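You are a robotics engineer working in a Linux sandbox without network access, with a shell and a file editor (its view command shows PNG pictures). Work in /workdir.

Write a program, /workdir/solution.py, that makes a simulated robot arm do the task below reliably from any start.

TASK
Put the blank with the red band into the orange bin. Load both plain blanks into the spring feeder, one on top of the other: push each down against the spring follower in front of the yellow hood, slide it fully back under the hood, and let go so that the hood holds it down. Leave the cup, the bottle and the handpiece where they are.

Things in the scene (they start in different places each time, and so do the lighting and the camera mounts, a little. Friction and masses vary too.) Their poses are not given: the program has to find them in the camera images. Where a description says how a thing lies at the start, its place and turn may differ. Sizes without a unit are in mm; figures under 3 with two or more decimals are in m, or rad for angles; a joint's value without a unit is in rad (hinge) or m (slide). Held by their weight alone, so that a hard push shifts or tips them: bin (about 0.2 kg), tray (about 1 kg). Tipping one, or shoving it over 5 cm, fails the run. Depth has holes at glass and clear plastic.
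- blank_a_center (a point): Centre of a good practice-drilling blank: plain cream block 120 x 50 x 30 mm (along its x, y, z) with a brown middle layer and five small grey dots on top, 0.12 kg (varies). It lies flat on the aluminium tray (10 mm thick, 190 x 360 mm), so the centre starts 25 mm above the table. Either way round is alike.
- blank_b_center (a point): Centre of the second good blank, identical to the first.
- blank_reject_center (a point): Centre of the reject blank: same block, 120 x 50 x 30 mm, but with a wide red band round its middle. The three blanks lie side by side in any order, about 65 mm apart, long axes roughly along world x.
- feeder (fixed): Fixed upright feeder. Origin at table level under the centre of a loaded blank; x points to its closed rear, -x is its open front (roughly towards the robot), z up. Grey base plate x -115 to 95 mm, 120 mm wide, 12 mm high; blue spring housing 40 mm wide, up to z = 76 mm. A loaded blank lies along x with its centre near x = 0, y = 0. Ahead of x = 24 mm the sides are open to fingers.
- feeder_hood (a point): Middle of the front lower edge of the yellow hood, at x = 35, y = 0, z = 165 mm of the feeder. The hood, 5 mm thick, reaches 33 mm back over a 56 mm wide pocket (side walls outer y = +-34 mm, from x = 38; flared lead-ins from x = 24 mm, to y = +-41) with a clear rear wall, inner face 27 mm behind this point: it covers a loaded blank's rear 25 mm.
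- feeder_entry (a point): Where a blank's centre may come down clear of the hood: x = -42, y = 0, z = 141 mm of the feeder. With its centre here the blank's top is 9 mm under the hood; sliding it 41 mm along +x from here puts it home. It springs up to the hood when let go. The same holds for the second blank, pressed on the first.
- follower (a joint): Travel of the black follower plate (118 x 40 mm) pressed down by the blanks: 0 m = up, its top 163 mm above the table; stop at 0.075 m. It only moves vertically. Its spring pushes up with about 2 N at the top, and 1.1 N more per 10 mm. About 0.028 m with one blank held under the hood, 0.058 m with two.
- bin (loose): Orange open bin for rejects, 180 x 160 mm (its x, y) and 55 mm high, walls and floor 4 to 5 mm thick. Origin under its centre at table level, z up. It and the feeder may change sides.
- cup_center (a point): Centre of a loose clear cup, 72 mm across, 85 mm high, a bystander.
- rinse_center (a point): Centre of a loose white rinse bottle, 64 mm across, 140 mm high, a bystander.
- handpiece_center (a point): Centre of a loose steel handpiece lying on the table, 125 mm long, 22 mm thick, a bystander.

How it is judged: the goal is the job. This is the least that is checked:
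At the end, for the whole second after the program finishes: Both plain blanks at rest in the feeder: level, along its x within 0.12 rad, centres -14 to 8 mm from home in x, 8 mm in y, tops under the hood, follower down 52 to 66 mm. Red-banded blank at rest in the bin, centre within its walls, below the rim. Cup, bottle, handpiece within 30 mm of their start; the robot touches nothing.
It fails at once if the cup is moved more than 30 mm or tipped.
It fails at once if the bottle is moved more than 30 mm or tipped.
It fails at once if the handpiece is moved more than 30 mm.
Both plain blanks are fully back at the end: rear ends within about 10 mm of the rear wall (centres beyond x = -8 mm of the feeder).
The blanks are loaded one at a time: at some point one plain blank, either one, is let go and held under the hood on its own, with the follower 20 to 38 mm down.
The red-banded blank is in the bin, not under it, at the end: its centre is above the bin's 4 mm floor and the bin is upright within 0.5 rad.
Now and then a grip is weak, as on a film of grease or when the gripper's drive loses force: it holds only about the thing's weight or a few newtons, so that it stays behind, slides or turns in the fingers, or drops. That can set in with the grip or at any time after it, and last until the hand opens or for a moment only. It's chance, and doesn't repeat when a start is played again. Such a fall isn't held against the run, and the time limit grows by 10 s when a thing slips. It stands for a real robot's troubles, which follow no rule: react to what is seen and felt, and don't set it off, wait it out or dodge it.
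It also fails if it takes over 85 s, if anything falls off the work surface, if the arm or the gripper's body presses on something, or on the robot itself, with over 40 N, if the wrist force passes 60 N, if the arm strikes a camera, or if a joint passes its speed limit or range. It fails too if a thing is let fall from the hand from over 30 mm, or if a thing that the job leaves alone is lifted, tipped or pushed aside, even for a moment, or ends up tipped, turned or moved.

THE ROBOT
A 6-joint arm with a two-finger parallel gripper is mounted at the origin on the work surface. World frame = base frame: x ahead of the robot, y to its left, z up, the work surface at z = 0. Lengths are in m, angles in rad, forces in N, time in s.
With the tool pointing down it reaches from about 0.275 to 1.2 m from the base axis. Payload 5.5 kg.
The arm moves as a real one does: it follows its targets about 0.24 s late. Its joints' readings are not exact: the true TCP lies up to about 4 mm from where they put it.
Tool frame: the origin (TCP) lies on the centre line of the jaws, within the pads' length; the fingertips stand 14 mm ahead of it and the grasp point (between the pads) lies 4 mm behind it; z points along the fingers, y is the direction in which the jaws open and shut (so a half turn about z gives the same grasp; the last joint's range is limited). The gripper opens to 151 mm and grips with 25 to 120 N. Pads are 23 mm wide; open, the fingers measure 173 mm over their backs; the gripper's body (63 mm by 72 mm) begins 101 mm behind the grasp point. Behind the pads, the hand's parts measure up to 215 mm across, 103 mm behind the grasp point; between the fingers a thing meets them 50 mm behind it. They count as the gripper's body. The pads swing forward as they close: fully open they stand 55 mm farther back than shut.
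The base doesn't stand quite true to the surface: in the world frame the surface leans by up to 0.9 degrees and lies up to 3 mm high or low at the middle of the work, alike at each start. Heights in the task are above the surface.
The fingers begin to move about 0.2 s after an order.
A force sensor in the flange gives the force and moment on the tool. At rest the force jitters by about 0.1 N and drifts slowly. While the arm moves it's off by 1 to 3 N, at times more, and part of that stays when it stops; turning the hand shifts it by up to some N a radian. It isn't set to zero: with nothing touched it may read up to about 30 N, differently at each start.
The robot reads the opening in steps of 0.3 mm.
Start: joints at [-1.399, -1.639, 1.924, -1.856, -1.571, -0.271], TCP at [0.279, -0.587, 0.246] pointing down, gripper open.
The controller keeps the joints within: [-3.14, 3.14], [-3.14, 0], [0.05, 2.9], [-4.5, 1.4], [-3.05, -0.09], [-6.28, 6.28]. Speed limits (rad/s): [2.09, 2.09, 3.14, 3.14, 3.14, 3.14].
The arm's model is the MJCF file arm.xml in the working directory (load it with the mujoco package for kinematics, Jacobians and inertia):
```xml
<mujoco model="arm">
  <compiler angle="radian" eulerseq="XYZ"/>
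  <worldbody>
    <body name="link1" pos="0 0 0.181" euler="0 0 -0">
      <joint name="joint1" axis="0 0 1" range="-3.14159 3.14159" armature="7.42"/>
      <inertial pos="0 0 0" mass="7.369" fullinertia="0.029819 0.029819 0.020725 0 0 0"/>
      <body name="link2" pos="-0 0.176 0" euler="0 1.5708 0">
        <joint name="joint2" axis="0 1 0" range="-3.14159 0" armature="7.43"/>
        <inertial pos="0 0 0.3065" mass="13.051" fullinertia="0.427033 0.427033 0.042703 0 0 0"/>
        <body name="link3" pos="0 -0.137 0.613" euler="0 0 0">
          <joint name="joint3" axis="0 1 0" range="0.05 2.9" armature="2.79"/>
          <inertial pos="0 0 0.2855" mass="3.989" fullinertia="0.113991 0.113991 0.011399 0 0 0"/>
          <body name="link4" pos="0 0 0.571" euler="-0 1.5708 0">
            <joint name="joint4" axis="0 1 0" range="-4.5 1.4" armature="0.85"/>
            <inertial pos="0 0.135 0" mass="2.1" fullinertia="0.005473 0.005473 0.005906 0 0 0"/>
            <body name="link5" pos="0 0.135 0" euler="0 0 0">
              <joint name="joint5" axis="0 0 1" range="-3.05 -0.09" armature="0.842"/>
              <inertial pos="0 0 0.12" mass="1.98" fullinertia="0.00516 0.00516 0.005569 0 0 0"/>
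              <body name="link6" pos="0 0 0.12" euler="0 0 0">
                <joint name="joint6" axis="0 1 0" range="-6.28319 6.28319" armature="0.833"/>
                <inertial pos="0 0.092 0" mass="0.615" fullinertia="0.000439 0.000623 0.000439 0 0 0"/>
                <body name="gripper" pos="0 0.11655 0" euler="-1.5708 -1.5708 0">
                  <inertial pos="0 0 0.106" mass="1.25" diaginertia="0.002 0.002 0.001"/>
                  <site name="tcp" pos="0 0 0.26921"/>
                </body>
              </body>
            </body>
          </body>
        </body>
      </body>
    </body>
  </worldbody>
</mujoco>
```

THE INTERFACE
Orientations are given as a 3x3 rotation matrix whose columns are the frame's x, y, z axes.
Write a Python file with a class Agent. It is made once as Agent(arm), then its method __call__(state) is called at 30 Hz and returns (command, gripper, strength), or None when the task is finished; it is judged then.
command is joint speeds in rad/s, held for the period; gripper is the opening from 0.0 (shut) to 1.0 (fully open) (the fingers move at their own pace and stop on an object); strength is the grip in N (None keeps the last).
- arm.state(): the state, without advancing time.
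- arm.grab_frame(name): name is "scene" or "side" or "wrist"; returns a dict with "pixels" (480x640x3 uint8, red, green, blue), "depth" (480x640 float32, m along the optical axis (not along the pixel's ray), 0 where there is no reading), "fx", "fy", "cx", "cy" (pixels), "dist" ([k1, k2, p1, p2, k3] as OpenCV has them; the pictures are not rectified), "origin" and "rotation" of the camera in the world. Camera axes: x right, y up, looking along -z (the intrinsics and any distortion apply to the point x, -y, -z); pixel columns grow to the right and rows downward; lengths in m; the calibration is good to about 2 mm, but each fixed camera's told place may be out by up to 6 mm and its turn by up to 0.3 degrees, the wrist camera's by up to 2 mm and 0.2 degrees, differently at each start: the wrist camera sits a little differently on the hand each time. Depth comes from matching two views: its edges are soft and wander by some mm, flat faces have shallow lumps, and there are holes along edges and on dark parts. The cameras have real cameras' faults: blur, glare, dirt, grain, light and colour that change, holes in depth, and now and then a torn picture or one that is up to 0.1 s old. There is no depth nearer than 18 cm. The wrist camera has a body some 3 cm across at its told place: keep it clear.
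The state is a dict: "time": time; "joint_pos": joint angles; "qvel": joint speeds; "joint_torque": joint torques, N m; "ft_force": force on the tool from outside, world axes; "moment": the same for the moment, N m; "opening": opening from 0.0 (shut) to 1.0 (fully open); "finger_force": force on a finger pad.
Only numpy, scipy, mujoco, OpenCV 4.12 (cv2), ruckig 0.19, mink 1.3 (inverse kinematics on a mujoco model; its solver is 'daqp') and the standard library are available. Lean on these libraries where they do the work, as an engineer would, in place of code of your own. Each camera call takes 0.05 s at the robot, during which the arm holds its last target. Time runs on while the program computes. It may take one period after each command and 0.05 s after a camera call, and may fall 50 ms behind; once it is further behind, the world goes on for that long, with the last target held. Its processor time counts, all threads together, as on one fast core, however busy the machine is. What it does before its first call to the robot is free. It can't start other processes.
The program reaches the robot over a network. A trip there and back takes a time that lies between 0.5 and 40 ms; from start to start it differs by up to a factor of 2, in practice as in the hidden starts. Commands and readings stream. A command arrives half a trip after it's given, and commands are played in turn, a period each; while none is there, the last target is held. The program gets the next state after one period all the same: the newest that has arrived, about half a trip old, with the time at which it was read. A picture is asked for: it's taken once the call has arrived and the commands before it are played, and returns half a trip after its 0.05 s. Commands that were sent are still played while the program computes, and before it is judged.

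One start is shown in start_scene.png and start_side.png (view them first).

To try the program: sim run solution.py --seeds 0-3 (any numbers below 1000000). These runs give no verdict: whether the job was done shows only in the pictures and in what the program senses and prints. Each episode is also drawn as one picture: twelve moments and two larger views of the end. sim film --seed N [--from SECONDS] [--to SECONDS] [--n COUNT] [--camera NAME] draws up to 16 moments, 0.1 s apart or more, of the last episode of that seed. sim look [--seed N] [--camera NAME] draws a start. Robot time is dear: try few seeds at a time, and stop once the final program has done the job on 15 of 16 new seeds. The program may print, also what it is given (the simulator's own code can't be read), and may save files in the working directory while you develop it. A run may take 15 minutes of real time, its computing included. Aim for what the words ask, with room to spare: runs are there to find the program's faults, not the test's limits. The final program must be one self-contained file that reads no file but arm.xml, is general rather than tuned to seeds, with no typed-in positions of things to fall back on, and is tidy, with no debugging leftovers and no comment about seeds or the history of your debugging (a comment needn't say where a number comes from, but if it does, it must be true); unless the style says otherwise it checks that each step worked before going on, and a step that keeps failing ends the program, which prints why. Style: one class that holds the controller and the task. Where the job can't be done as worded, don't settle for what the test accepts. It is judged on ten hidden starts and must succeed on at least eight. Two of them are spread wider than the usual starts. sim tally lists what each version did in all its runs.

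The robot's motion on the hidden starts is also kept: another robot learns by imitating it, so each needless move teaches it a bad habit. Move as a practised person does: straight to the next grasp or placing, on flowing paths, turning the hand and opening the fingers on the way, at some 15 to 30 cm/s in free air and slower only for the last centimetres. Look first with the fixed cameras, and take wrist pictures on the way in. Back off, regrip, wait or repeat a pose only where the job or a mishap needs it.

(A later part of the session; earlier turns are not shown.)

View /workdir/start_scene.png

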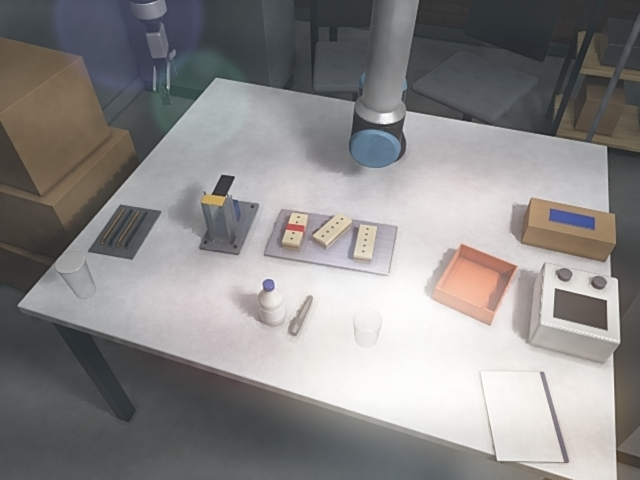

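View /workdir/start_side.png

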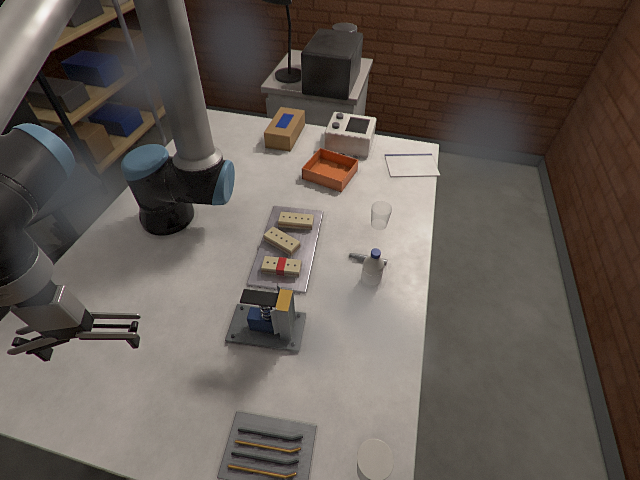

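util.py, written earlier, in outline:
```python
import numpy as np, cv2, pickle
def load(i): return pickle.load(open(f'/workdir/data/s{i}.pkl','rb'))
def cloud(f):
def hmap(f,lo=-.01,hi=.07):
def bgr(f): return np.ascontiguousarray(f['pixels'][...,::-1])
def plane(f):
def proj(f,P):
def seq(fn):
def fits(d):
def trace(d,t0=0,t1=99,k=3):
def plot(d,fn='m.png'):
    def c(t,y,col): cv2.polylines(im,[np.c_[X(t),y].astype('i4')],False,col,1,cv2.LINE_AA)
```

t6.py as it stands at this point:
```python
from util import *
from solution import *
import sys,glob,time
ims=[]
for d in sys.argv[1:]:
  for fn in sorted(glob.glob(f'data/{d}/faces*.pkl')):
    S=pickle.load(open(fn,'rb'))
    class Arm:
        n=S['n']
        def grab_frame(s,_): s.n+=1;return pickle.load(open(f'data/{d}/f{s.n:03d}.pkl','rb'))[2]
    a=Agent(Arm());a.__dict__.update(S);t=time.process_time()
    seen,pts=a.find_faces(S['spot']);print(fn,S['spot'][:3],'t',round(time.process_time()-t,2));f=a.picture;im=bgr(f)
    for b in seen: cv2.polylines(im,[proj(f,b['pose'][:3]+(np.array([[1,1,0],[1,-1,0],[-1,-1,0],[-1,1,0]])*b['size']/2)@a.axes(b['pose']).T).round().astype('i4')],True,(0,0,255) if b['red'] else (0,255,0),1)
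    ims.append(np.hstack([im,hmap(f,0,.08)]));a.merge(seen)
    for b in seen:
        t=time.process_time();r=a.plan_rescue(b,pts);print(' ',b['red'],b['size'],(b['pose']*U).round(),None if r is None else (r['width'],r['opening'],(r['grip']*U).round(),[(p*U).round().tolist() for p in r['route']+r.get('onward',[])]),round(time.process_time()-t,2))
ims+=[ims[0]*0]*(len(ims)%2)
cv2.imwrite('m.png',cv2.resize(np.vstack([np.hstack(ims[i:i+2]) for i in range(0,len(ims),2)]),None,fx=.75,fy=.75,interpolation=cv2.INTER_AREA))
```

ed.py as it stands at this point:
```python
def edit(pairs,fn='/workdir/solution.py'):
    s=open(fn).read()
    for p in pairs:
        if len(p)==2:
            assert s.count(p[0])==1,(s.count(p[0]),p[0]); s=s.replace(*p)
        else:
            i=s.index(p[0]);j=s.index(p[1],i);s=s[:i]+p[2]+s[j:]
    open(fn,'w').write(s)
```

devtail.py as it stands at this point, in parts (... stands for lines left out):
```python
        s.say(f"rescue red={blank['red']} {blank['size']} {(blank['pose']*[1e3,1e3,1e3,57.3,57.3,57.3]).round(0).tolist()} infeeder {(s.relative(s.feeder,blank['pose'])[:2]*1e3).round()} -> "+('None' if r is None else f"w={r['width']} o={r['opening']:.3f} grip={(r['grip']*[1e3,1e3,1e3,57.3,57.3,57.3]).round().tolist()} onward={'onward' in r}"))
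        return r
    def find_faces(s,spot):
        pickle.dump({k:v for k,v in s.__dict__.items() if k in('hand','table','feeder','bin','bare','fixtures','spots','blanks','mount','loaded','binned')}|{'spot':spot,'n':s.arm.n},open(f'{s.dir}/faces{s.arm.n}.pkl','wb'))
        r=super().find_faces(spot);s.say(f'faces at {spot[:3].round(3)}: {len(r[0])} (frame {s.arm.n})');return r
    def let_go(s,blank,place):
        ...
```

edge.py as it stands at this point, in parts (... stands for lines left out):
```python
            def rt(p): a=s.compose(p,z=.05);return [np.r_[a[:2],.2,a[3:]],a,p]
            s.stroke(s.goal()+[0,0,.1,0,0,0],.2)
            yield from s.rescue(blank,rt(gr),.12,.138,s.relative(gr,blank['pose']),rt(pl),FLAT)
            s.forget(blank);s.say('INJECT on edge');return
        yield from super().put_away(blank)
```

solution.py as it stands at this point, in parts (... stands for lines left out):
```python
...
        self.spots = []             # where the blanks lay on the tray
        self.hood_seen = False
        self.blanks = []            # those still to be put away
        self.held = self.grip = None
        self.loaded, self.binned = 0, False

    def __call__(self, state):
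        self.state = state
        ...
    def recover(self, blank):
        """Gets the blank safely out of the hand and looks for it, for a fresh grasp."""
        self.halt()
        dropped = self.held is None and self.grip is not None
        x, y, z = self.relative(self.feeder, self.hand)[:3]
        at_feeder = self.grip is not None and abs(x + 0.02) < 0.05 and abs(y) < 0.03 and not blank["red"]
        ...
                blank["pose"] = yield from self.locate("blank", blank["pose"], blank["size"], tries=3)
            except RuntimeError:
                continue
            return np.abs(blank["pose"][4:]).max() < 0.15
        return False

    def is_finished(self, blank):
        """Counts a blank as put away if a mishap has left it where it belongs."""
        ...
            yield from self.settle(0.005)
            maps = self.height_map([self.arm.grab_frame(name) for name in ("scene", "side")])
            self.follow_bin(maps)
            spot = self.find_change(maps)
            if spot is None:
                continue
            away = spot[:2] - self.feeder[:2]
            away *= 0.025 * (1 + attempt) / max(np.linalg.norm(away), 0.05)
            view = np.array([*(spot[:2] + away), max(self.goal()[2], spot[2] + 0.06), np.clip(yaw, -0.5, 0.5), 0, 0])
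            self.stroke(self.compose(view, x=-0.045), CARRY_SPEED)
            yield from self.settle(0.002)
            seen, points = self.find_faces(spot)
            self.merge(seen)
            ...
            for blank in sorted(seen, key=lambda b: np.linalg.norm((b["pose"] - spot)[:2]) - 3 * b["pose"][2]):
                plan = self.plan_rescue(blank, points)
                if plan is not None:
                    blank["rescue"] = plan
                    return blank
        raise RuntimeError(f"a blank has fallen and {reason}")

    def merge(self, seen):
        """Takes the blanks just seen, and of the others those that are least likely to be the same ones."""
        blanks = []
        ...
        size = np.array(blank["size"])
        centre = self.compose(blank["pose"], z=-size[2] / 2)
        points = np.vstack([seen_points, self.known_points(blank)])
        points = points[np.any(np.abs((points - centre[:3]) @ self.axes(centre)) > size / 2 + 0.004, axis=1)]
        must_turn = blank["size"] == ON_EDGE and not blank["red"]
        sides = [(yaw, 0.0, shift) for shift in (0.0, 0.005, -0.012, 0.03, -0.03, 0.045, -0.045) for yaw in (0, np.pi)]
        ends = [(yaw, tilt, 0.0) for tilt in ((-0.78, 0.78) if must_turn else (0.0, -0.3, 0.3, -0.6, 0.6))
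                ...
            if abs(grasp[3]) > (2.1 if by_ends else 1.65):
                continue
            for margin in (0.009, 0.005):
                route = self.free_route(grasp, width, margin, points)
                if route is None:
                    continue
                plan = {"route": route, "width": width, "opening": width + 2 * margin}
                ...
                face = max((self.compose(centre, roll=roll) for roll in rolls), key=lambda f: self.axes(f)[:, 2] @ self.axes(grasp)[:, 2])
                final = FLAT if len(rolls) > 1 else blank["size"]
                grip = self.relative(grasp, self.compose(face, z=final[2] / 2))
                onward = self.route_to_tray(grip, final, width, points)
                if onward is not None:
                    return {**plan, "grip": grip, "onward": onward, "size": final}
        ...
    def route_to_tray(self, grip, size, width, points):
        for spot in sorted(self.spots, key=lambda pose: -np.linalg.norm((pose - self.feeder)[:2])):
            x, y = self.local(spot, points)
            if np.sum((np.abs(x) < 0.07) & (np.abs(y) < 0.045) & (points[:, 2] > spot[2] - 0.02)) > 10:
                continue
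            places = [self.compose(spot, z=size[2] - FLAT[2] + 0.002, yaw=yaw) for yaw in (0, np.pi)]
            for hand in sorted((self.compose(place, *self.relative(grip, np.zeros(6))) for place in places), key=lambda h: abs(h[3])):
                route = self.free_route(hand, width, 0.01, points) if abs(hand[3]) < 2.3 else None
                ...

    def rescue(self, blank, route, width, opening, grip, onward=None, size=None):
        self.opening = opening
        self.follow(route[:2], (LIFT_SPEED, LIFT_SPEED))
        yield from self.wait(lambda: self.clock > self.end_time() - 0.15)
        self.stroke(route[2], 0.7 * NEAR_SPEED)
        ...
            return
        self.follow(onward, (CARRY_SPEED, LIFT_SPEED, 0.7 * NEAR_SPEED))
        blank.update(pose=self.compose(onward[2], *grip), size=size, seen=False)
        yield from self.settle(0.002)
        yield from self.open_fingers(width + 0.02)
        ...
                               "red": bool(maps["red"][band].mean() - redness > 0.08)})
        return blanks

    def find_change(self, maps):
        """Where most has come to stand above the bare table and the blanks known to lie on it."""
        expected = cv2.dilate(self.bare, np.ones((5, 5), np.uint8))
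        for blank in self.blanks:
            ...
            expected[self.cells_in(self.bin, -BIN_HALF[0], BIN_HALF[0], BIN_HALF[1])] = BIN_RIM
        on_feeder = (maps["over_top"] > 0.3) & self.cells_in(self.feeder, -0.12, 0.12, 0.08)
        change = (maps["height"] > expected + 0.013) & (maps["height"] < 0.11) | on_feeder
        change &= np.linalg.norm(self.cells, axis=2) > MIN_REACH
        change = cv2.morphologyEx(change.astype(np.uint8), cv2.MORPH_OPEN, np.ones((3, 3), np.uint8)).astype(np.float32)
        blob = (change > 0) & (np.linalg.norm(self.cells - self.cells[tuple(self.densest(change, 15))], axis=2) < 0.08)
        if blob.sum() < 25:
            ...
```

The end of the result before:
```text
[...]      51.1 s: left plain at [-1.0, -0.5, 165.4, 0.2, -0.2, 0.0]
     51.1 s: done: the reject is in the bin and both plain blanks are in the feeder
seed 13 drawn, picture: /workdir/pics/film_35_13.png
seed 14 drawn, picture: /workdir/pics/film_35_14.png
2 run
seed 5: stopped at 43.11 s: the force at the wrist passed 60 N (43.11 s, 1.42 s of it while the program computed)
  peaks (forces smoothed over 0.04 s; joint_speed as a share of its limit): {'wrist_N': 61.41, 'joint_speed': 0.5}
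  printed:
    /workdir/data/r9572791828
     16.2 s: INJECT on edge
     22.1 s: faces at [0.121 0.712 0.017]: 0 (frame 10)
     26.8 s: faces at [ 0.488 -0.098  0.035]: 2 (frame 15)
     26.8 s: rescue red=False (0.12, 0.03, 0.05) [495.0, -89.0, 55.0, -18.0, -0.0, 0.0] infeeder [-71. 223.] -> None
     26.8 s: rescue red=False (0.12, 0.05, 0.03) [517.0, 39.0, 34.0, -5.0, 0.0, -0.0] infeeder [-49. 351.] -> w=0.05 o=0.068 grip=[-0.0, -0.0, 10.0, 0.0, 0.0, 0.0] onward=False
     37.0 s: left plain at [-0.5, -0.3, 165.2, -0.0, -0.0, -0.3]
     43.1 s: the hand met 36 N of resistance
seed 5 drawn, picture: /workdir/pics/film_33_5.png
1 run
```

```bash
cd /workdir; cat > t7.py <<'E'
from util import *
from solution import *
import glob
d='r9572791828'
S=pickle.load(open(f'data/{d}/faces12.pkl','rb'))
class Arm:
    n=S['n']
    def grab_frame(s,_): s.n+=1;return pickle.load(open(f'data/{d}/f{s.n:03d}.pkl','rb'))[2]
class A(Agent):
    def free_route(s,g,w,m,p):
        r=super().free_route(g,w,m,p);print('   route',(g*U).round(),m,r is not None, np.linalg.norm(s.compose(g,z=.39)[:2]).round(3));return r
a=A(Arm());a.__dict__.update(S);seen,pts=a.find_faces(S['spot']);a.merge(seen);print(np.array(a.spots))
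for b in seen: print(b);a.plan_rescue(b,pts)
E
python t7.py; python -c "
from util import *
plot('r9572873017','m2.png')"; OMP_NUM_THREADS=1 python t6.py r9572791828 r9572873017 r9572789076 >/dev/null
```

View /workdir/m.png

View /workdir/m2.png

```text
[[ 0.5178  0.036   0.0349 -0.2094  0.      0.    ]
 [ 0.5698  0.136   0.0354 -0.2094  0.      0.    ]
 [ 0.4938 -0.084   0.0346 -0.3142  0.      0.    ]]
{'pose': array([ 0.4946, -0.0893,  0.0546, -0.309 , -0.0025,  0.0035]), 'size': (0.12, 0.03, 0.05), 'seen': True, 'red': False}
   route [497. -82.  22.  72. -45.  -0.] 0.009 True 0.537
   route [497. -82.  22.  72. -45.  -0.] 0.005 True 0.537
   route [ 492.  -97.   22. -108.  -44.    0.] 0.009 True 0.598
   route [ 492.  -97.   22. -108.  -44.    0.] 0.005 True 0.598
   route [492. -97.  22.  72.  44.  -0.] 0.009 True 0.598
   route [492. -97.  22.  72.  44.  -0.] 0.005 True 0.598
   route [ 497.  -82.   22. -108.   45.    0.] 0.009 True 0.537
   route [ 497.  -82.   22. -108.   45.    0.] 0.005 True 0.537
{'pose': array([ 0.5171,  0.0387,  0.0345, -0.0858,  0.0023, -0.0004]), 'size': (0.12, 0.05, 0.03), 'seen': True, 'red': False}
   route [517.  39.  24.  -5.   0.  -0.] 0.009 True 0.519
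```

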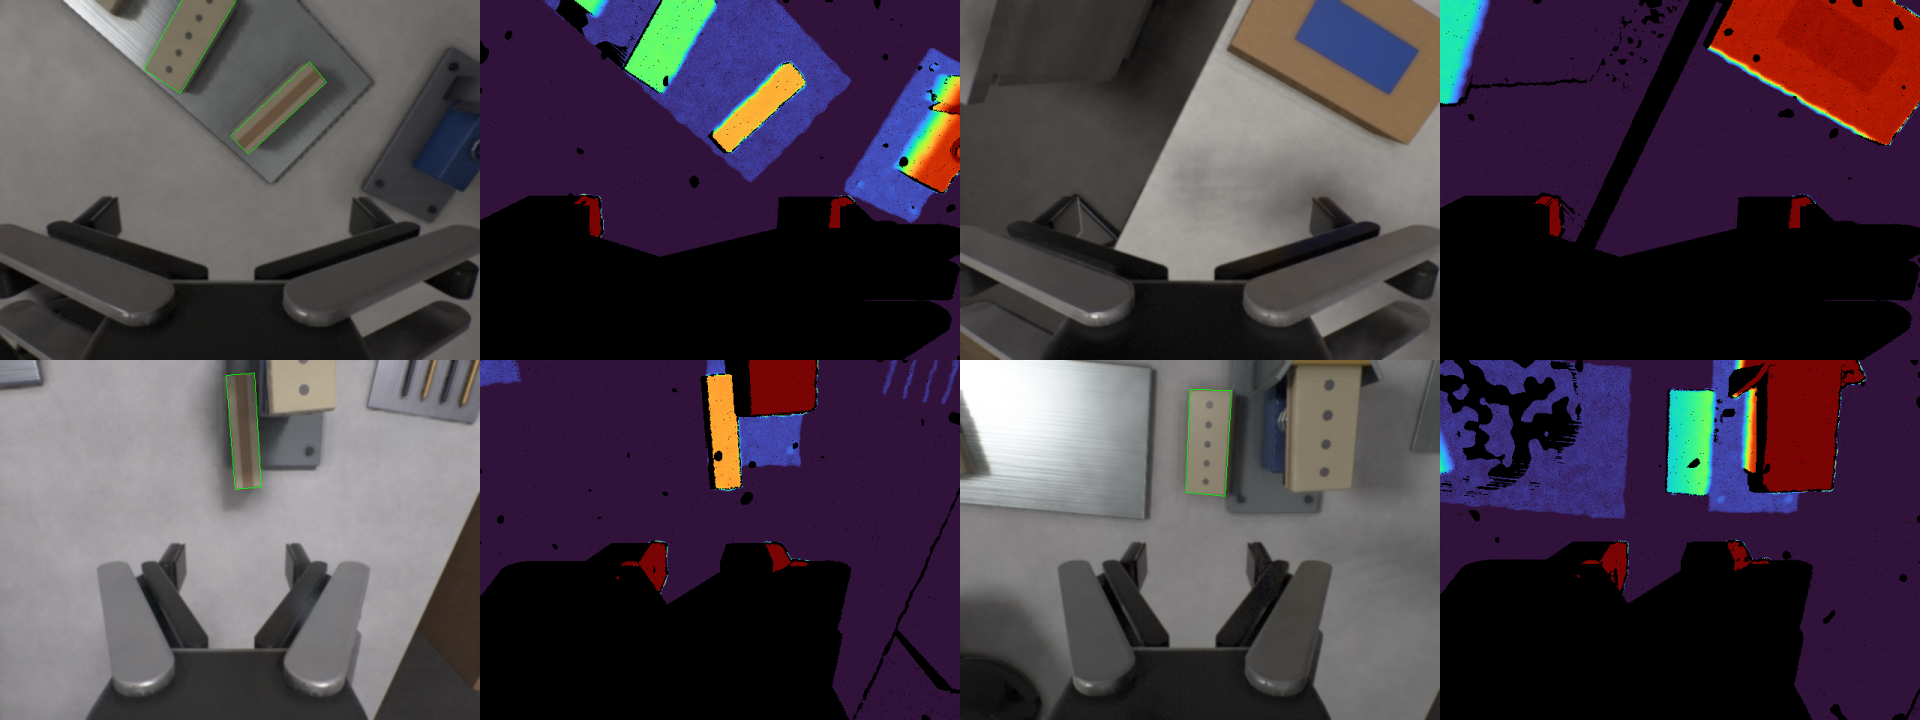

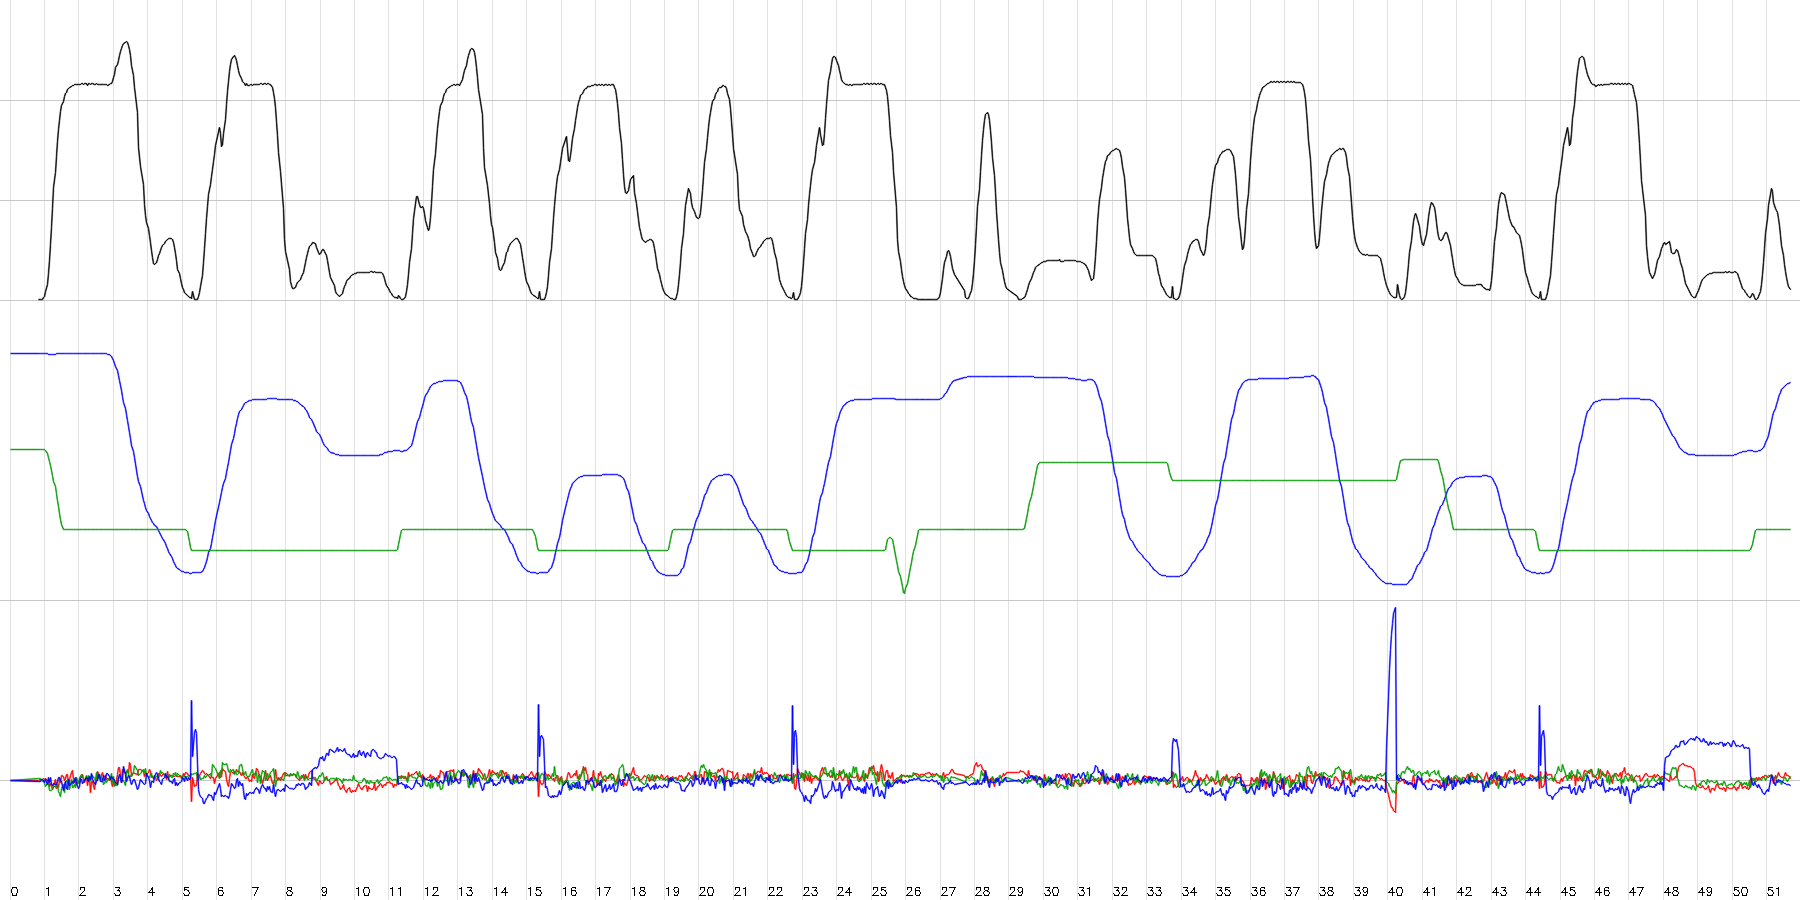

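```bash
cd /workdir; python - <<'E'
from ed import edit
edit([
('''        points = points[np.any(np.abs((points - centre[:3]) @ self.axes(centre)) > size / 2 + 0.004, axis=1)]
''','''        outside = np.max(np.abs((points - centre[:3]) @ self.axes(centre)) - size / 2, axis=1)
'''),
("self.free_route(grasp, width, margin, points)\n                if route is None","self.free_route(grasp, width, margin, points[outside > 0.004])\n                if route is None"),
("self.route_to_tray(grip, final, width, points)","self.route_to_tray(grip, final, width, points[outside > 0.012])"),
("(points[:, 2] > spot[2] - 0.02)) > 10:","(points[:, 2] > spot[2] - 0.02)) > 25:"),
("z=size[2] - FLAT[2] + 0.002, yaw","z=size[2] - FLAT[2] + 0.005, yaw"),
("self.follow(route[:2], (LIFT_SPEED, LIFT_SPEED))","self.follow(route[:2], (CARRY_SPEED, LIFT_SPEED))"),
('            away = spot[:2]','            yield from self.settle(0.002)','''            view = np.array([*spot[:2], max(self.goal()[2], spot[2] + 0.06), np.clip(self.feeder[3], -0.5, 0.5), 0, 0])
            aside = np.sign(self.local(self.feeder, spot)[1]) * 0.02 * (1 + attempt)
            self.stroke(self.compose(view, x=-0.04, y=aside), CARRY_SPEED)
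'''),
("spot = self.find_change(maps)","spot = self.find_change(maps, 0.3 + 0.1 * attempt)"),
("def find_change(self, maps):","def find_change(self, maps, radius):"),
('"""Where most has come to stand above the bare table and the blanks known to lie on it."""','"""Where, near the last mishap, most has come to stand above the bare table and the known blanks."""'),
("        change &= np.linalg.norm(self.cells, axis=2) > MIN_REACH\n","        change &= (np.linalg.norm(self.cells, axis=2) > MIN_REACH) & (np.linalg.norm(self.cells - self.mishap_at, axis=2) < radius)\n"),
("        dropped = self.held is None and","        self.mishap_at = self.hand[:2]\n        dropped = self.held is None and"),
("        self.held = self.grip = None\n","        self.held = self.grip = None\n        self.mishap_at = None\n"),
('''                    blank["rescue"] = plan
                    return blank
''','''                    blank["rescue"] = plan
                    self.blanks = [other for other in self.blanks if other is blank or self.lies_flat(other)]
                    return blank
            self.blanks = [other for other in self.blanks if self.lies_flat(other)]
'''),
('''            return np.abs(blank["pose"][4:]).max() < 0.15
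        return False
''','''            return self.lies_flat(blank)
        return False

    @staticmethod
    def lies_flat(blank):
        return (blank["size"] == FLAT or blank["red"]) and np.abs(blank["pose"][4:]).max() < 0.15
'''),
])
edit([("'mount','loaded'","'mount','mishap_at','loaded'")],'devtail.py')
edit([("s.forget(blank);","s.mishap_at=s.hand[:2];s.forget(blank);")],'edge.py')
E
python t7.py | tail -6; sed -n 1,560p solution.py
```

```text
 [ 0.4938 -0.084   0.0346 -0.3142  0.      0.    ]]
{'pose': array([ 0.4946, -0.0893,  0.0546, -0.309 , -0.0025,  0.0035]), 'size': (0.12, 0.03, 0.05), 'seen': True, 'red': False}
   route [497. -82.  22.  72. -45.  -0.] 0.009 True 0.537
   route [491. -92.  17.  72.  45.   0.] 0.01 True 0.602
{'pose': array([ 0.5171,  0.0387,  0.0345, -0.0858,  0.0023, -0.0004]), 'size': (0.12, 0.05, 0.03), 'seen': True, 'red': False}
   route [517.  39.  24.  -5.   0.  -0.] 0.009 True 0.519
"""Puts the red-banded blank in the bin and loads the two plain blanks into the spring feeder.

The fixed cameras give a height map in which the feeder, the bin and the blanks are found.
The wrist camera refines the pose of a blank or of the hood on the way in, watches the blank
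in the fingers and checks each placing on the way out.

A pose is (x, y, z, yaw, pitch, roll). A blank's pose is that of its upper face. The hand's pose
is that of the TCP, with z pointing back along the fingers and x towards the wrist camera.
Steps are generators that yield once per control period; a step that fails raises RuntimeError.
"""
import itertools

import cv2
import mink
import mujoco
import numpy as np
import ruckig
from scipy.optimize import least_squares
from scipy.signal import lfilter
from scipy.spatial.transform import Rotation

# Arm
DT = 1 / 30
ARM_SMOOTHING = 0.15            # time constant by which the arm rounds the corners of a path
MAX_JOINT_SPEED = 1.7
MIN_REACH = 0.285
CARRY_SPEED, LIFT_SPEED, NEAR_SPEED, SLIDE_SPEED = 0.27, 0.19, 0.08, 0.035
ACCELERATION, JERK = 1.0, 6.0
MIN_CRUISE = 0.125              # carries a blank above the clear cup, which depth does not show
SAFE_HEIGHT = 0.23              # clears everything on the table, the feeder included
MAX_FAILURES = 7

# Hand
MAX_OPENING = 0.151
GRIP_FORCE = 32.0               # low enough for a jammed blank to slide before the wrist is overloaded
GRIP_DEPTH = 0.009              # TCP below a blank's upper face; the fingertips stay above its underside
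FINGER_THICKNESS, PAD_HALF_WIDTH = 0.011, 0.012
TIP_AHEAD, FINGER_LINK = 0.014, 0.080
HAND_REACH = 0.08               # radius about the TCP taken by the half-open hand or a held blank
HOVER = 0.045

# Things
FLAT, ON_EDGE = (0.12, 0.05, 0.03), (0.12, 0.03, 0.05)
DOT_PITCH, DOT_RADIUS = 0.022, 0.0037
TRAY_THICKNESS = 0.010
BIN_HALF, BIN_FLOOR, BIN_RIM = (0.09, 0.08), 0.004, 0.055
HOOD_SIZE, HOOD_X, HOOD_TOP, HOOD_UNDERSIDE = (0.033, 0.068, 0.005), 0.0515, 0.170, 0.165
ENTRY_X, HOME_X, WALL_X = -0.042, -0.0005, 0.002  # of a blank's centre, in the feeder
HELD_X, SEATED_X = -0.022, -0.006  # beyond these the hood holds a blank, and it is fully back
PRESSED_TOP = HOOD_UNDERSIDE - 0.007
RESTING_TOP = HOOD_UNDERSIDE + FLAT[2]

# Height map
CELL = 0.004
MAP_ORIGIN = np.array([0.10, -0.75])
MAP_SHAPE = (225, 375)
ALL_YAWS = np.radians(np.arange(-90, 90, 6))
BLANK_PATTERN = [(-0.058, 0.058, 0.023, 2), (-0.070, 0.070, 0.036, -1)]


class Agent:
    def __init__(self, arm):
        cv2.setNumThreads(1)
        self.arm = arm
        model = mujoco.MjModel.from_xml_path("arm.xml")
        self.target, self.measured = mink.Configuration(model), mink.Configuration(model)
        self.ik_task = mink.FrameTask("tcp", "site", position_cost=1.0, orientation_cost=0.5)
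        self.cells = np.dstack(np.mgrid[:MAP_SHAPE[0], :MAP_SHAPE[1]]) * CELL + MAP_ORIGIN
        self.rays = {}
        self.script = None
        self.clock = 0.0
        self.state = self.hand = self.force = None
        self.base, self.strokes = None, []
        self.opening = self.approach_opening = MAX_OPENING
        self.width = 0.0            # of what the fingers last closed on
        self.picture = None         # the latest from the wrist camera
        self.mount = None           # wrist camera in the hand's frame
        self.offset = None          # wrist camera's view of the world less the fixed cameras'
        self.table = self.feeder = self.bin = None
        self.bare = self.fixtures = self.skyline = None
        self.spots = []             # where the blanks lay on the tray
        self.hood_seen = False
        self.blanks = []            # those still to be put away
        self.held = self.grip = None
        self.mishap_at = None
        self.loaded, self.binned = 0, False

    def __call__(self, state):
        self.state = state
        self.measured.update(state["joint_pos"])
        tcp = self.measured.get_transform_frame_to_world("tcp", "site").as_matrix()
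        self.hand = self.pose(tcp[:3, 3], tcp[:3, :3] * [1, -1, -1])
        if self.script is None:
            self.target.update(state["joint_pos"])
            self.base, self.force = self.hand.copy(), np.array(state["ft_force"])
            self.script = self.task()
        self.force = 0.5 * (self.force + state["ft_force"])
        try:
            next(self.script)
        except StopIteration:
            return None
        self.clock += DT
        return self.joint_speeds(), self.opening / MAX_OPENING, GRIP_FORCE

    # ------------------------------------------------------------------ task

    def task(self):
        try:
            yield from self.survey()
            failures = 0
            while self.loaded < 2 or not self.binned:
                missing = len(self.blanks) < 2 - self.loaded + (not self.binned)
                blank = (yield from self.search()) if missing else self.next_blank()
                if blank is None:
                    continue
                try:
                    yield from self.put_away(blank)
                except RuntimeError as trouble:
                    failures += 1
                    self.say(trouble)
                    yield from self.recover(blank)
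                    if failures >= MAX_FAILURES:
                        raise RuntimeError(f"{failures} attempts have failed, the last one because {trouble}")
            self.say("done: the reject is in the bin and both plain blanks are in the feeder")
        except RuntimeError as trouble:
            self.say(f"giving up: {trouble}")
        while self.clock < self.end_time() + 0.3:
            yield

    def say(self, text):
        print(f"{self.state['time']:5.1f} s: {text}")

    def put_away(self, blank):
        if "rescue" in blank:
            yield from self.rescue(blank, **blank.pop("rescue"))
        if self.held is None:
            yield from self.pick(blank)
        if blank["red"]:
            yield from self.discard(blank)
            self.binned = True
        else:
            yield from self.load(blank)
            self.loaded += 1
        self.forget(blank)

    def forget(self, blank):
        self.blanks = [other for other in self.blanks if other is not blank]

    def next_blank(self):
        """The first of the order with the shortest path that leaves room for the fingers at each pick."""
        def cost(order):
            total, at = 0.0, self.hand
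            for k, blank in enumerate(order):
                place = self.bin if blank["red"] else self.feeder
                total += np.linalg.norm((blank["pose"] - at)[:2]) + np.linalg.norm((place - blank["pose"])[:2])
                total += 100 * max(0.0, 0.026 - self.finger_room(blank, order[k + 1:]))
                at = place
            return total
        return min(itertools.permutations(self.blanks), key=cost)[0]

    def finger_room(self, blank, others, shift=0.0):
        """Free width beside the blank, on its tighter side, where the fingers come down."""
        points = [self.cells[self.fixtures]] if blank["pose"][2] < self.feeder[2] + 0.12 else []
        points += [self.top_points(other)[:, :2] for other in others
                   if other is not blank and other["pose"][2] > blank["pose"][2] - 0.022]
        x, y = self.local(blank["pose"], np.vstack([np.empty((0, 2)), *points]))
        return np.abs(y[np.abs(x - shift) < PAD_HALF_WIDTH + 0.005]).min(initial=0.1) - blank["size"][1] / 2

    def top_points(self, blank):
        unit = np.mgrid[-0.5:0.5:31j, -0.5:0.5:13j, 0:1].reshape(3, -1).T
        return blank["pose"][:3] + (unit * blank["size"]) @ self.axes(blank["pose"]).T

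    def plan_grasp(self, blank):
        """Opens the fingers as far as there is room, and returns the hand's pose for the grasp."""
        heading = (self.goal()[3] + (self.goal() if blank["red"] else self.feeder)[3]) / 2
        if np.cos(blank["pose"][3] - heading) < 0:
            blank["pose"] = self.compose(blank["pose"], yaw=np.pi)
        rooms = {shift: self.finger_room(blank, self.blanks, shift) for shift in (0.0, 0.005, -0.006, -0.012)}
        shift = max(rooms, key=lambda s: min(rooms[s], 0.022))
        margin = np.clip((rooms[shift] - FINGER_THICKNESS) / 2, 0.004, 0.010)
        self.opening = blank["size"][1] + 2 * margin
        return self.compose(blank["pose"], x=shift, z=-GRIP_DEPTH)

    def pick(self, blank):
        grasp, guess = self.plan_grasp(blank), blank["pose"]
        hover = HOVER
        if self.is_near(grasp, 0.007, HOVER):
            hover = self.goal()[2] - grasp[2]
        else:
            above = self.compose(grasp, z=hover)
            self.travel(above)
            yield from self.wait(lambda: self.is_near(above, 0.03, 0.09))
        blank["pose"] = yield from self.locate("blank", guess, blank["size"], trusted=blank["seen"])
        blank["seen"] = True
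        if self.offset is None:
            self.adopt_offset(blank, blank["pose"][:3] - guess[:3])
        grasp = self.plan_grasp(blank)
        self.come_down(self.compose(grasp, z=hover), grasp, NEAR_SPEED)
        yield from self.close_on(blank, grasp, blank["size"][1])

    def close_on(self, blank, grasp, width):
        yield from self.settle(0.004, force_limit=12)
        self.approach_opening, self.opening, self.width = self.opening, 0.0, width
        start = self.clock
        yield from self.wait(lambda: self.clock > start + 0.25 and self.state["finger_force"] > 0.7 * GRIP_FORCE
                             or self.clock > start + 0.9)
        if abs(self.gap() - width) > 0.006:
            raise RuntimeError(f"the fingers closed to {1000 * self.gap():.0f} mm, not on the blank's sides")
        self.held, self.grip = blank, self.relative(grasp, blank["pose"])

    def adopt_offset(self, measured, offset):
        """The fixed cameras' error is much the same everywhere, so one wrist view corrects all poses."""
        self.offset = offset
        self.table[2] += offset[2]
        others = [blank["pose"] for blank in self.blanks if blank is not measured]
        for pose in [self.feeder, self.bin, *self.spots, *others]:
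            pose[:3] += offset

    def carry(self, place):
        """Takes the held blank towards a pose, with a look at the grip once it is off the ground."""
        start, hand = self.hand.copy(), self.hand_for(place)
        self.travel(hand)
        yield from self.wait(lambda: self.hand[2] > start[2] + 0.02 or self.is_near(hand, 0.03, 0.01), firm=True)
        yield from self.wait(lambda: self.hand[2] > start[2] + 0.05 or self.is_near(hand, 0.03, 0.05))
        yield from self.check_grip(0.007)
        yield from self.wait(lambda: self.is_near(hand, 0.025, 0.05))

    def place_in_bin(self, blank):
        """The middle of the bin's floor, lengthwise unless crosswise takes much less turning."""
        turns = np.pi / 2 * np.arange(-2, 3)
        yaw = turns[np.argmin(np.abs(self.bin[3] + turns - self.hand[3]) + [0, 0.7, 0, 0.7, 0])]
        return self.compose(self.bin, z=BIN_FLOOR + blank["size"][2], yaw=yaw)

    def discard(self, blank):
        place = self.place_in_bin(blank)
        above = self.compose(place, z=0.03)
        yield from self.carry(above)
        yield from self.check_grip()
        self.come_down(self.hand_for(above), self.hand_for(self.compose(place, z=0.002)), NEAR_SPEED)
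        yield from self.settle(0.003, force_limit=12)
        yield from self.let_go(blank, place)
        if not self.is_in_bin(blank):
            raise RuntimeError("the reject is not lying in the bin")

    def load(self, blank):
        """Presses the blank down in front of the hood, slides it home and lets the hood take it."""
        def hand_at(x, top):
            return self.hand_for(self.compose(self.feeder, x=x, z=top))

        if self.is_under_hood(blank["pose"]):
            yield from self.check_grip(0.007)
            x = self.relative(self.feeder, self.compose(self.hand, *self.grip))[0]
            self.stroke(hand_at(x, PRESSED_TOP + 0.002), SLIDE_SPEED)
        else:
            yield from self.carry(self.compose(self.feeder, x=ENTRY_X, z=RESTING_TOP + 0.014))
            hood = yield from self.locate("hood", self.compose(self.feeder, x=HOOD_X, z=HOOD_TOP), HOOD_SIZE,
                                          level=True, trusted=self.hood_seen)
            self.feeder, self.hood_seen = self.compose(hood, x=-HOOD_X, z=-HOOD_TOP), True
            yield from self.check_grip(reuse_picture=True)
            self.come_down(hand_at(ENTRY_X, RESTING_TOP + 0.014), hand_at(ENTRY_X, PRESSED_TOP), NEAR_SPEED)
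            touching = hand_at(ENTRY_X, RESTING_TOP - 0.002)[2]
            yield from self.wait(lambda: self.hand[2] < touching, force_limit=22, firm=True)
            yield from self.check_grip()
            self.refine_feeder()
            self.stroke(hand_at(ENTRY_X, PRESSED_TOP), NEAR_SPEED)
        yield from self.settle(0.004, force_limit=22, firm=True)
        if not self.is_under_hood(blank["pose"]):
            yield from self.check_grip()
        end = self.stroke(hand_at(HOME_X, PRESSED_TOP), SLIDE_SPEED)
        self.stroke(hand_at(HOME_X, HOOD_UNDERSIDE - 0.002), SLIDE_SPEED, end - 0.25)
        yield from self.settle(0.0015, force_limit=14, firm=True)
        yield from self.let_go(blank, self.compose(self.feeder, x=HOME_X, z=HOOD_UNDERSIDE))
        if not self.is_home(blank):
            raise RuntimeError("the blank is not fully home in the feeder")

    def refine_feeder(self):
        """A picture taken going straight down fixes the hood's place across better than one taken on the way."""
        expected = self.compose(self.feeder, x=HOOD_X, z=HOOD_TOP)
        hood = self.fit_face(self.picture, expected, HOOD_SIZE, level=True)
        if hood is not None and self.distance(hood, expected) < 0.006:
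            self.feeder[[0, 1, 3]] = self.compose(hood, x=-HOOD_X)[[0, 1, 3]]

    def open_fingers(self, opening):
        self.held, self.grip, self.opening = None, None, opening
        start = self.clock
        yield from self.wait(lambda: self.gap() > self.width + 0.004 or self.clock > start + 1)

    def let_go(self, blank, place):
        """Opens, withdraws upwards and measures where the blank has come to lie."""
        blank["pose"] = place
        yield from self.open_fingers(self.width + 0.02)
        height = self.hand[2]
        self.withdraw()
        yield from self.wait(lambda: self.hand[2] > height + 0.012)
        blank["pose"] = yield from self.locate("released blank", place, blank["size"], trusted=True)

    def withdraw(self):
        self.stroke(self.goal() + [0, 0, 0.07, 0, 0, 0], LIFT_SPEED)

    def is_in_bin(self, blank):
        x, y, top = self.relative(self.bin, blank["pose"])[:3]
        return max(abs(x), abs(y)) < min(BIN_HALF) - 0.015 and top - blank["size"][2] / 2 < BIN_RIM - 0.015

    def is_home(self, blank):
        x, y, top, yaw, pitch, _ = self.relative(self.feeder, blank["pose"])
        return x > SEATED_X and abs(y) < 0.006 and abs(top - HOOD_UNDERSIDE) < 0.012 and max(abs(yaw), abs(pitch)) < 0.09

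    def is_through_wall(self, pose):
        return self.is_under_hood(pose) and self.relative(self.feeder, pose)[0] > WALL_X + 0.004

    def is_under_hood(self, pose):
        x, y, top = self.relative(self.feeder, pose)[:3]
        return HELD_X - 0.004 < x < 0.03 and abs(y) < 0.015 and abs(top - HOOD_UNDERSIDE) < 0.014

    # ------------------------------------------------------------------ mishaps

    def recover(self, blank):
        """Gets the blank safely out of the hand and looks for it, for a fresh grasp."""
        self.halt()
        self.mishap_at = self.hand[:2]
        dropped = self.held is None and self.grip is not None
        x, y, z = self.relative(self.feeder, self.hand)[:3]
        at_feeder = self.grip is not None and abs(x + 0.02) < 0.05 and abs(y) < 0.03 and not blank["red"]
        if at_feeder:
            under_hood = x + self.grip[0] > HELD_X and z < HOOD_TOP
            x = x + self.grip[0] if under_hood else min(x + self.grip[0], ENTRY_X + 0.01)
            blank["pose"] = self.compose(self.feeder, x=x, z=HOOD_UNDERSIDE if under_hood else RESTING_TOP)
        elif self.grip is not None and blank["red"] \
                and np.linalg.norm((self.hand - self.bin)[:2]) < np.linalg.norm((self.hand - blank["pose"])[:2]):
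            blank["pose"] = self.place_in_bin(blank)
        below = np.linalg.norm((blank["pose"] - self.hand)[:2]) < 0.03 and self.hand[2] < blank["pose"][2] + 0.06
        if self.held is not None and not self.is_under_hood(blank["pose"]):
            try:
                yield from self.set_down(blank["pose"], at_feeder)
            except RuntimeError as trouble:
                self.say(trouble)
                self.halt()
        yield from self.open_fingers(self.opening or self.approach_opening)
        if not ((below or not dropped) and (yield from self.look_below(blank, [0] if dropped else [0, HOVER, 0.13]))):
            self.forget(blank)
        elif self.is_finished(blank):
            self.withdraw()

    def look_below(self, blank, rises):
        """Looks for the blank where it should be, from higher up each time that fails."""
        for rise in rises:
            if rise > 0:
                x, y, z, yaw = self.goal()[:4]
                self.stroke([x, y, max(z, blank["pose"][2] + rise), yaw, 0, 0], LIFT_SPEED)
            yield from self.settle(0.01)
            try:
                blank["pose"] = yield from self.locate("blank", blank["pose"], blank["size"], tries=3)
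            except RuntimeError:
                continue
            return self.lies_flat(blank)
        return False

    @staticmethod
    def lies_flat(blank):
        return (blank["size"] == FLAT or blank["red"]) and np.abs(blank["pose"][4:]).max() < 0.15

    def is_finished(self, blank):
        """Counts a blank as put away if a mishap has left it where it belongs."""
        if not (self.is_in_bin(blank) if blank["red"] else self.is_home(blank)):
            return False
        self.binned |= blank["red"]
        self.loaded += not blank["red"]
        self.forget(blank)
        return True

    def search(self):
        """Finds a fallen blank, first roughly and then from above, and returns the one to take next."""
        x, y, z, yaw = self.goal()[:4]
        self.stroke([x, y, max(z, self.table_height(self.hand[:2]) + SAFE_HEIGHT), yaw, 0, 0], LIFT_SPEED)
        reason = "the fixed cameras do not show where it has fallen"
        for attempt in range(3):
            yield from self.settle(0.005)
            maps = self.height_map([self.arm.grab_frame(name) for name in ("scene", "side")])
            self.follow_bin(maps)
            spot = self.find_change(maps, 0.3 + 0.1 * attempt)
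            if spot is None:
                continue
            view = np.array([*spot[:2], max(self.goal()[2], spot[2] + 0.06), np.clip(self.feeder[3], -0.5, 0.5), 0, 0])
            aside = np.sign(self.local(self.feeder, spot)[1]) * 0.02 * (1 + attempt)
            self.stroke(self.compose(view, x=-0.04, y=aside), CARRY_SPEED)
            yield from self.settle(0.002)
            seen, points = self.find_faces(spot)
            self.merge(seen)
            if any([self.is_finished(blank) for blank in seen if blank["red"]]):
                return None
            reason = "it cannot be gripped where it lies" if seen else "the wrist camera does not make it out"
            for blank in sorted(seen, key=lambda b: np.linalg.norm((b["pose"] - spot)[:2]) - 3 * b["pose"][2]):
                plan = self.plan_rescue(blank, points)
                if plan is not None:
                    blank["rescue"] = plan
                    self.blanks = [other for other in self.blanks if other is blank or self.lies_flat(other)]
                    return blank
            self.blanks = [other for other in self.blanks if self.lies_flat(other)]
        raise RuntimeError(f"a blank has fallen and {reason}")

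    def merge(self, seen):
        """Takes the blanks just seen, and of the others those that are least likely to be the same ones."""
        blanks = []
        for red, count in ((True, int(not self.binned)), (False, 2 - self.loaded)):
            new = [blank for blank in seen if blank["red"] == red]
            old = sorted((blank for blank in self.blanks if blank["red"] == red), reverse=True,
                         key=lambda b: min([np.linalg.norm((b["pose"] - n["pose"])[:3]) for n in new], default=1.0))
            blanks += (new + old)[:count]
        self.blanks = blanks
        seen[:] = [blank for blank in seen if any(blank is kept for kept in blanks)]

    def plan_rescue(self, blank, seen_points):
        """A free grasp on a fallen blank and, unless that grasp will do for the job, a way to lay it on the tray."""
        size = np.array(blank["size"])
        centre = self.compose(blank["pose"], z=-size[2] / 2)
        points = np.vstack([seen_points, self.known_points(blank)])
        outside = np.max(np.abs((points - centre[:3]) @ self.axes(centre)) - size / 2, axis=1)
        must_turn = blank["size"] == ON_EDGE and not blank["red"]
        sides = [(yaw, 0.0, shift) for shift in (0.0, 0.005, -0.012, 0.03, -0.03, 0.045, -0.045) for yaw in (0, np.pi)]
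        ends = [(yaw, tilt, 0.0) for tilt in ((-0.78, 0.78) if must_turn else (0.0, -0.3, 0.3, -0.6, 0.6))
                for yaw in (np.pi / 2, -np.pi / 2)]
        for yaw, tilt, shift in ends if must_turn else sides + ends:
            by_ends = abs(yaw) == np.pi / 2
            width = size[0] if by_ends else size[1]
            tips = (size[2] / 2 - 0.02) if abs(tilt) < 0.4 else 0.002
            grasp = self.compose(self.compose(centre, yaw=yaw, pitch=tilt), x=shift, z=tips + TIP_AHEAD - self.setback(width))
            if abs(grasp[3]) > (2.1 if by_ends else 1.65):
                continue
            for margin in (0.009, 0.005):
                route = self.free_route(grasp, width, margin, points[outside > 0.004])
                if route is None:
                    continue
                plan = {"route": route, "width": width, "opening": width + 2 * margin}
                if not by_ends and abs(shift) < 0.015:
                    return {**plan, "grip": self.relative(grasp, self.compose(blank["pose"], yaw=yaw))}
                rolls = (np.pi / 2, -np.pi / 2) if blank["size"] == ON_EDGE and abs(tilt) > 0.7 else (0.0,)
                face = max((self.compose(centre, roll=roll) for roll in rolls), key=lambda f: self.axes(f)[:, 2] @ self.axes(grasp)[:, 2])
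                final = FLAT if len(rolls) > 1 else blank["size"]
                grip = self.relative(grasp, self.compose(face, z=final[2] / 2))
                onward = self.route_to_tray(grip, final, width, points[outside > 0.012])
                if onward is not None:
                    return {**plan, "grip": grip, "onward": onward, "size": final}
        return None

    def route_to_tray(self, grip, size, width, points):
        for spot in sorted(self.spots, key=lambda pose: -np.linalg.norm((pose - self.feeder)[:2])):
            x, y = self.local(spot, points)
            if np.sum((np.abs(x) < 0.07) & (np.abs(y) < 0.045) & (points[:, 2] > spot[2] - 0.02)) > 25:
                continue
            places = [self.compose(spot, z=size[2] - FLAT[2] + 0.005, yaw=yaw) for yaw in (0, np.pi)]
            for hand in sorted((self.compose(place, *self.relative(grip, np.zeros(6))) for place in places), key=lambda h: abs(h[3])):
                route = self.free_route(hand, width, 0.01, points) if abs(hand[3]) < 2.3 else None
                if route is not None:
                    return route
        return None

    @staticmethod
    def setback(opening):
        """How far the pads stand behind their place when shut."""
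        return FINGER_LINK - np.sqrt(FINGER_LINK ** 2 - (opening / 2) ** 2)

    def free_route(self, grasp, width, margin, points):
        """Poses down from the safe height and then along the fingers to the grasp, if the hand touches none of the points."""
        if np.linalg.norm(self.compose(grasp, z=0.39)[:2]) < MIN_REACH:
            return None
        half, tips = width / 2 + margin, self.setback(width) - TIP_AHEAD
        points = points[np.linalg.norm(points[:, :2] - grasp[:2], axis=1) < 0.3] @ self.axes(grasp)

        def is_free(pose):
            x, y, z = (points - pose[:3] @ self.axes(grasp)).T
            camera = np.linalg.norm(np.c_[x, y, z] - self.mount["origin"], axis=1) < 0.035
            x, y = np.abs(x), np.abs(y)
            fingers = (x < PAD_HALF_WIDTH + 0.002) & (y > width / 2 + 0.004) & (y < half + FINGER_THICKNESS + 0.001) & (z > tips - 0.002)
            links = (x < 0.024) & (y < half + 0.039) & (z > tips + 0.04)
            body = (x < 0.04) & (y < 0.055) & (z > 0.1) | (np.hypot(x, y) < 0.06) & (z > 0.18)
            return np.sum(fingers | links | body | camera) < 6

        for standoff in (HOVER, 0.12, 0.2):
            above = self.compose(grasp, z=standoff)
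            top = np.array([*above[:2], max(above[2], self.table_height(above[:2]) + SAFE_HEIGHT), *above[3:]])
            if not all(map(is_free, np.linspace(grasp, above, 5))):
                return None
            if all(map(is_free, np.linspace(above, top, 6)[1:])):
                return [top, above, grasp]
        return None

    def known_points(self, besides):
        """Points on and in the feeder, the other fixtures and the other blanks, seen from the wrist or not."""
        stack = (-0.06, 0.024, 0.025, HOOD_UNDERSIDE - 0.06, HOOD_UNDERSIDE - 0.002) if self.loaded else (-0.06, 0.024, 0.02, 0.15, 0.163)
        boxes = [(-0.06, 0.024, 0.02, 0, 0.15), stack, (0.024, 0.068, 0.041, 0, HOOD_TOP)]
        feeder = np.vstack([np.mgrid[x0:x1:16j, -y:y:12j, z0:z1:24j].reshape(3, -1).T for x0, x1, y, z0, z1 in boxes])
        others = self.fixtures & ~self.cells_in(self.feeder, -0.12, 0.1, 0.06)
        return np.vstack([self.feeder[:3] + feeder @ self.axes(self.feeder).T]
                         + [np.c_[self.cells[others], share * self.bare[others] + self.table_height(self.cells[others])] for share in (0.6, 1)]
                         + [self.top_points(blank) for blank in self.blanks if blank is not besides])

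    def follow(self, route, speeds):
        start = self.end_time()
        for pose, speed in zip(route, speeds):
            start = self.stroke(pose, speed, start - 0.15)

    def rescue(self, blank, route, width, opening, grip, onward=None, size=None):
        self.opening = opening
        self.follow(route[:2], (CARRY_SPEED, LIFT_SPEED))
        yield from self.wait(lambda: self.clock > self.end_time() - 0.15)
        self.stroke(route[2], 0.7 * NEAR_SPEED)
        yield from self.close_on(blank, route[2], width)
        self.grip, blank["pose"] = grip, self.compose(route[2], *grip)
        if onward is None and np.linalg.norm((route[0] - route[2])[:2]) < 0.005:
            return
        self.follow(route[1::-1], (NEAR_SPEED, LIFT_SPEED))
        if onward is None:
            yield from self.wait(lambda: self.clock > self.end_time() - 0.15)
            return
        self.follow(onward, (CARRY_SPEED, LIFT_SPEED, 0.7 * NEAR_SPEED))
        blank.update(pose=self.compose(onward[2], *grip), size=size, seen=False)
        yield from self.settle(0.002)
        yield from self.open_fingers(width + 0.02)
        self.follow([onward[1], onward[1] + [0, 0, 0.05, 0, 0, 0]], (LIFT_SPEED, LIFT_SPEED))
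        yield from self.wait(lambda: self.clock > self.end_time() - 0.15)

    def set_down(self, place, on_feeder):
        """Brings a badly held blank to rest at the place; on the feeder that lets the spring come up."""
        yield from self.settle(0.01)
        grip = self.measure_grip()
        self.grip = self.grip if grip is None else grip
        hand = self.hand_for(place)
        if on_feeder and self.hand[2] < hand[2]:
            self.stroke([*hand[:2], *self.goal()[2:]], SLIDE_SPEED)
            self.stroke(hand, NEAR_SPEED, self.end_time())
        else:
            if not self.is_near(hand, 0.01, 0.05):
                self.travel(self.hand_for(self.compose(place, z=0.05 if grip is None else 0.02)))
                yield from self.settle(0.01)
                grip = self.measure_grip()
                self.grip = self.grip if grip is None else grip
            self.stroke(self.hand_for(self.compose(place, z=0.001)), SLIDE_SPEED)
        yield from self.settle(0.002, force_limit=12)

    def measure_grip(self, reuse_picture=False):
        frame = self.picture if reuse_picture else self.wrist_picture()
        return self.fit_face({**frame, **self.mount}, self.grip, self.held["size"])

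    def check_grip(self, tolerance=0.004, reuse_picture=False):
        """Updates the blank's pose in the hand, and fails if two pictures show that it has slid or turned."""
        shifted = False
        for attempt in range(4):
            grip = self.measure_grip(reuse_picture and attempt == 0)
            yield from self.tick()
            if grip is None:
                continue
            shift = self.distance(grip, self.grip)
            if shift < tolerance:
                self.grip = grip
                return
            if shifted:
                self.grip = grip
                raise RuntimeError(f"the blank has shifted {1000 * shift:.0f} mm in the fingers")
            shifted = True
        raise RuntimeError("the blank is not seen where it was gripped")
```

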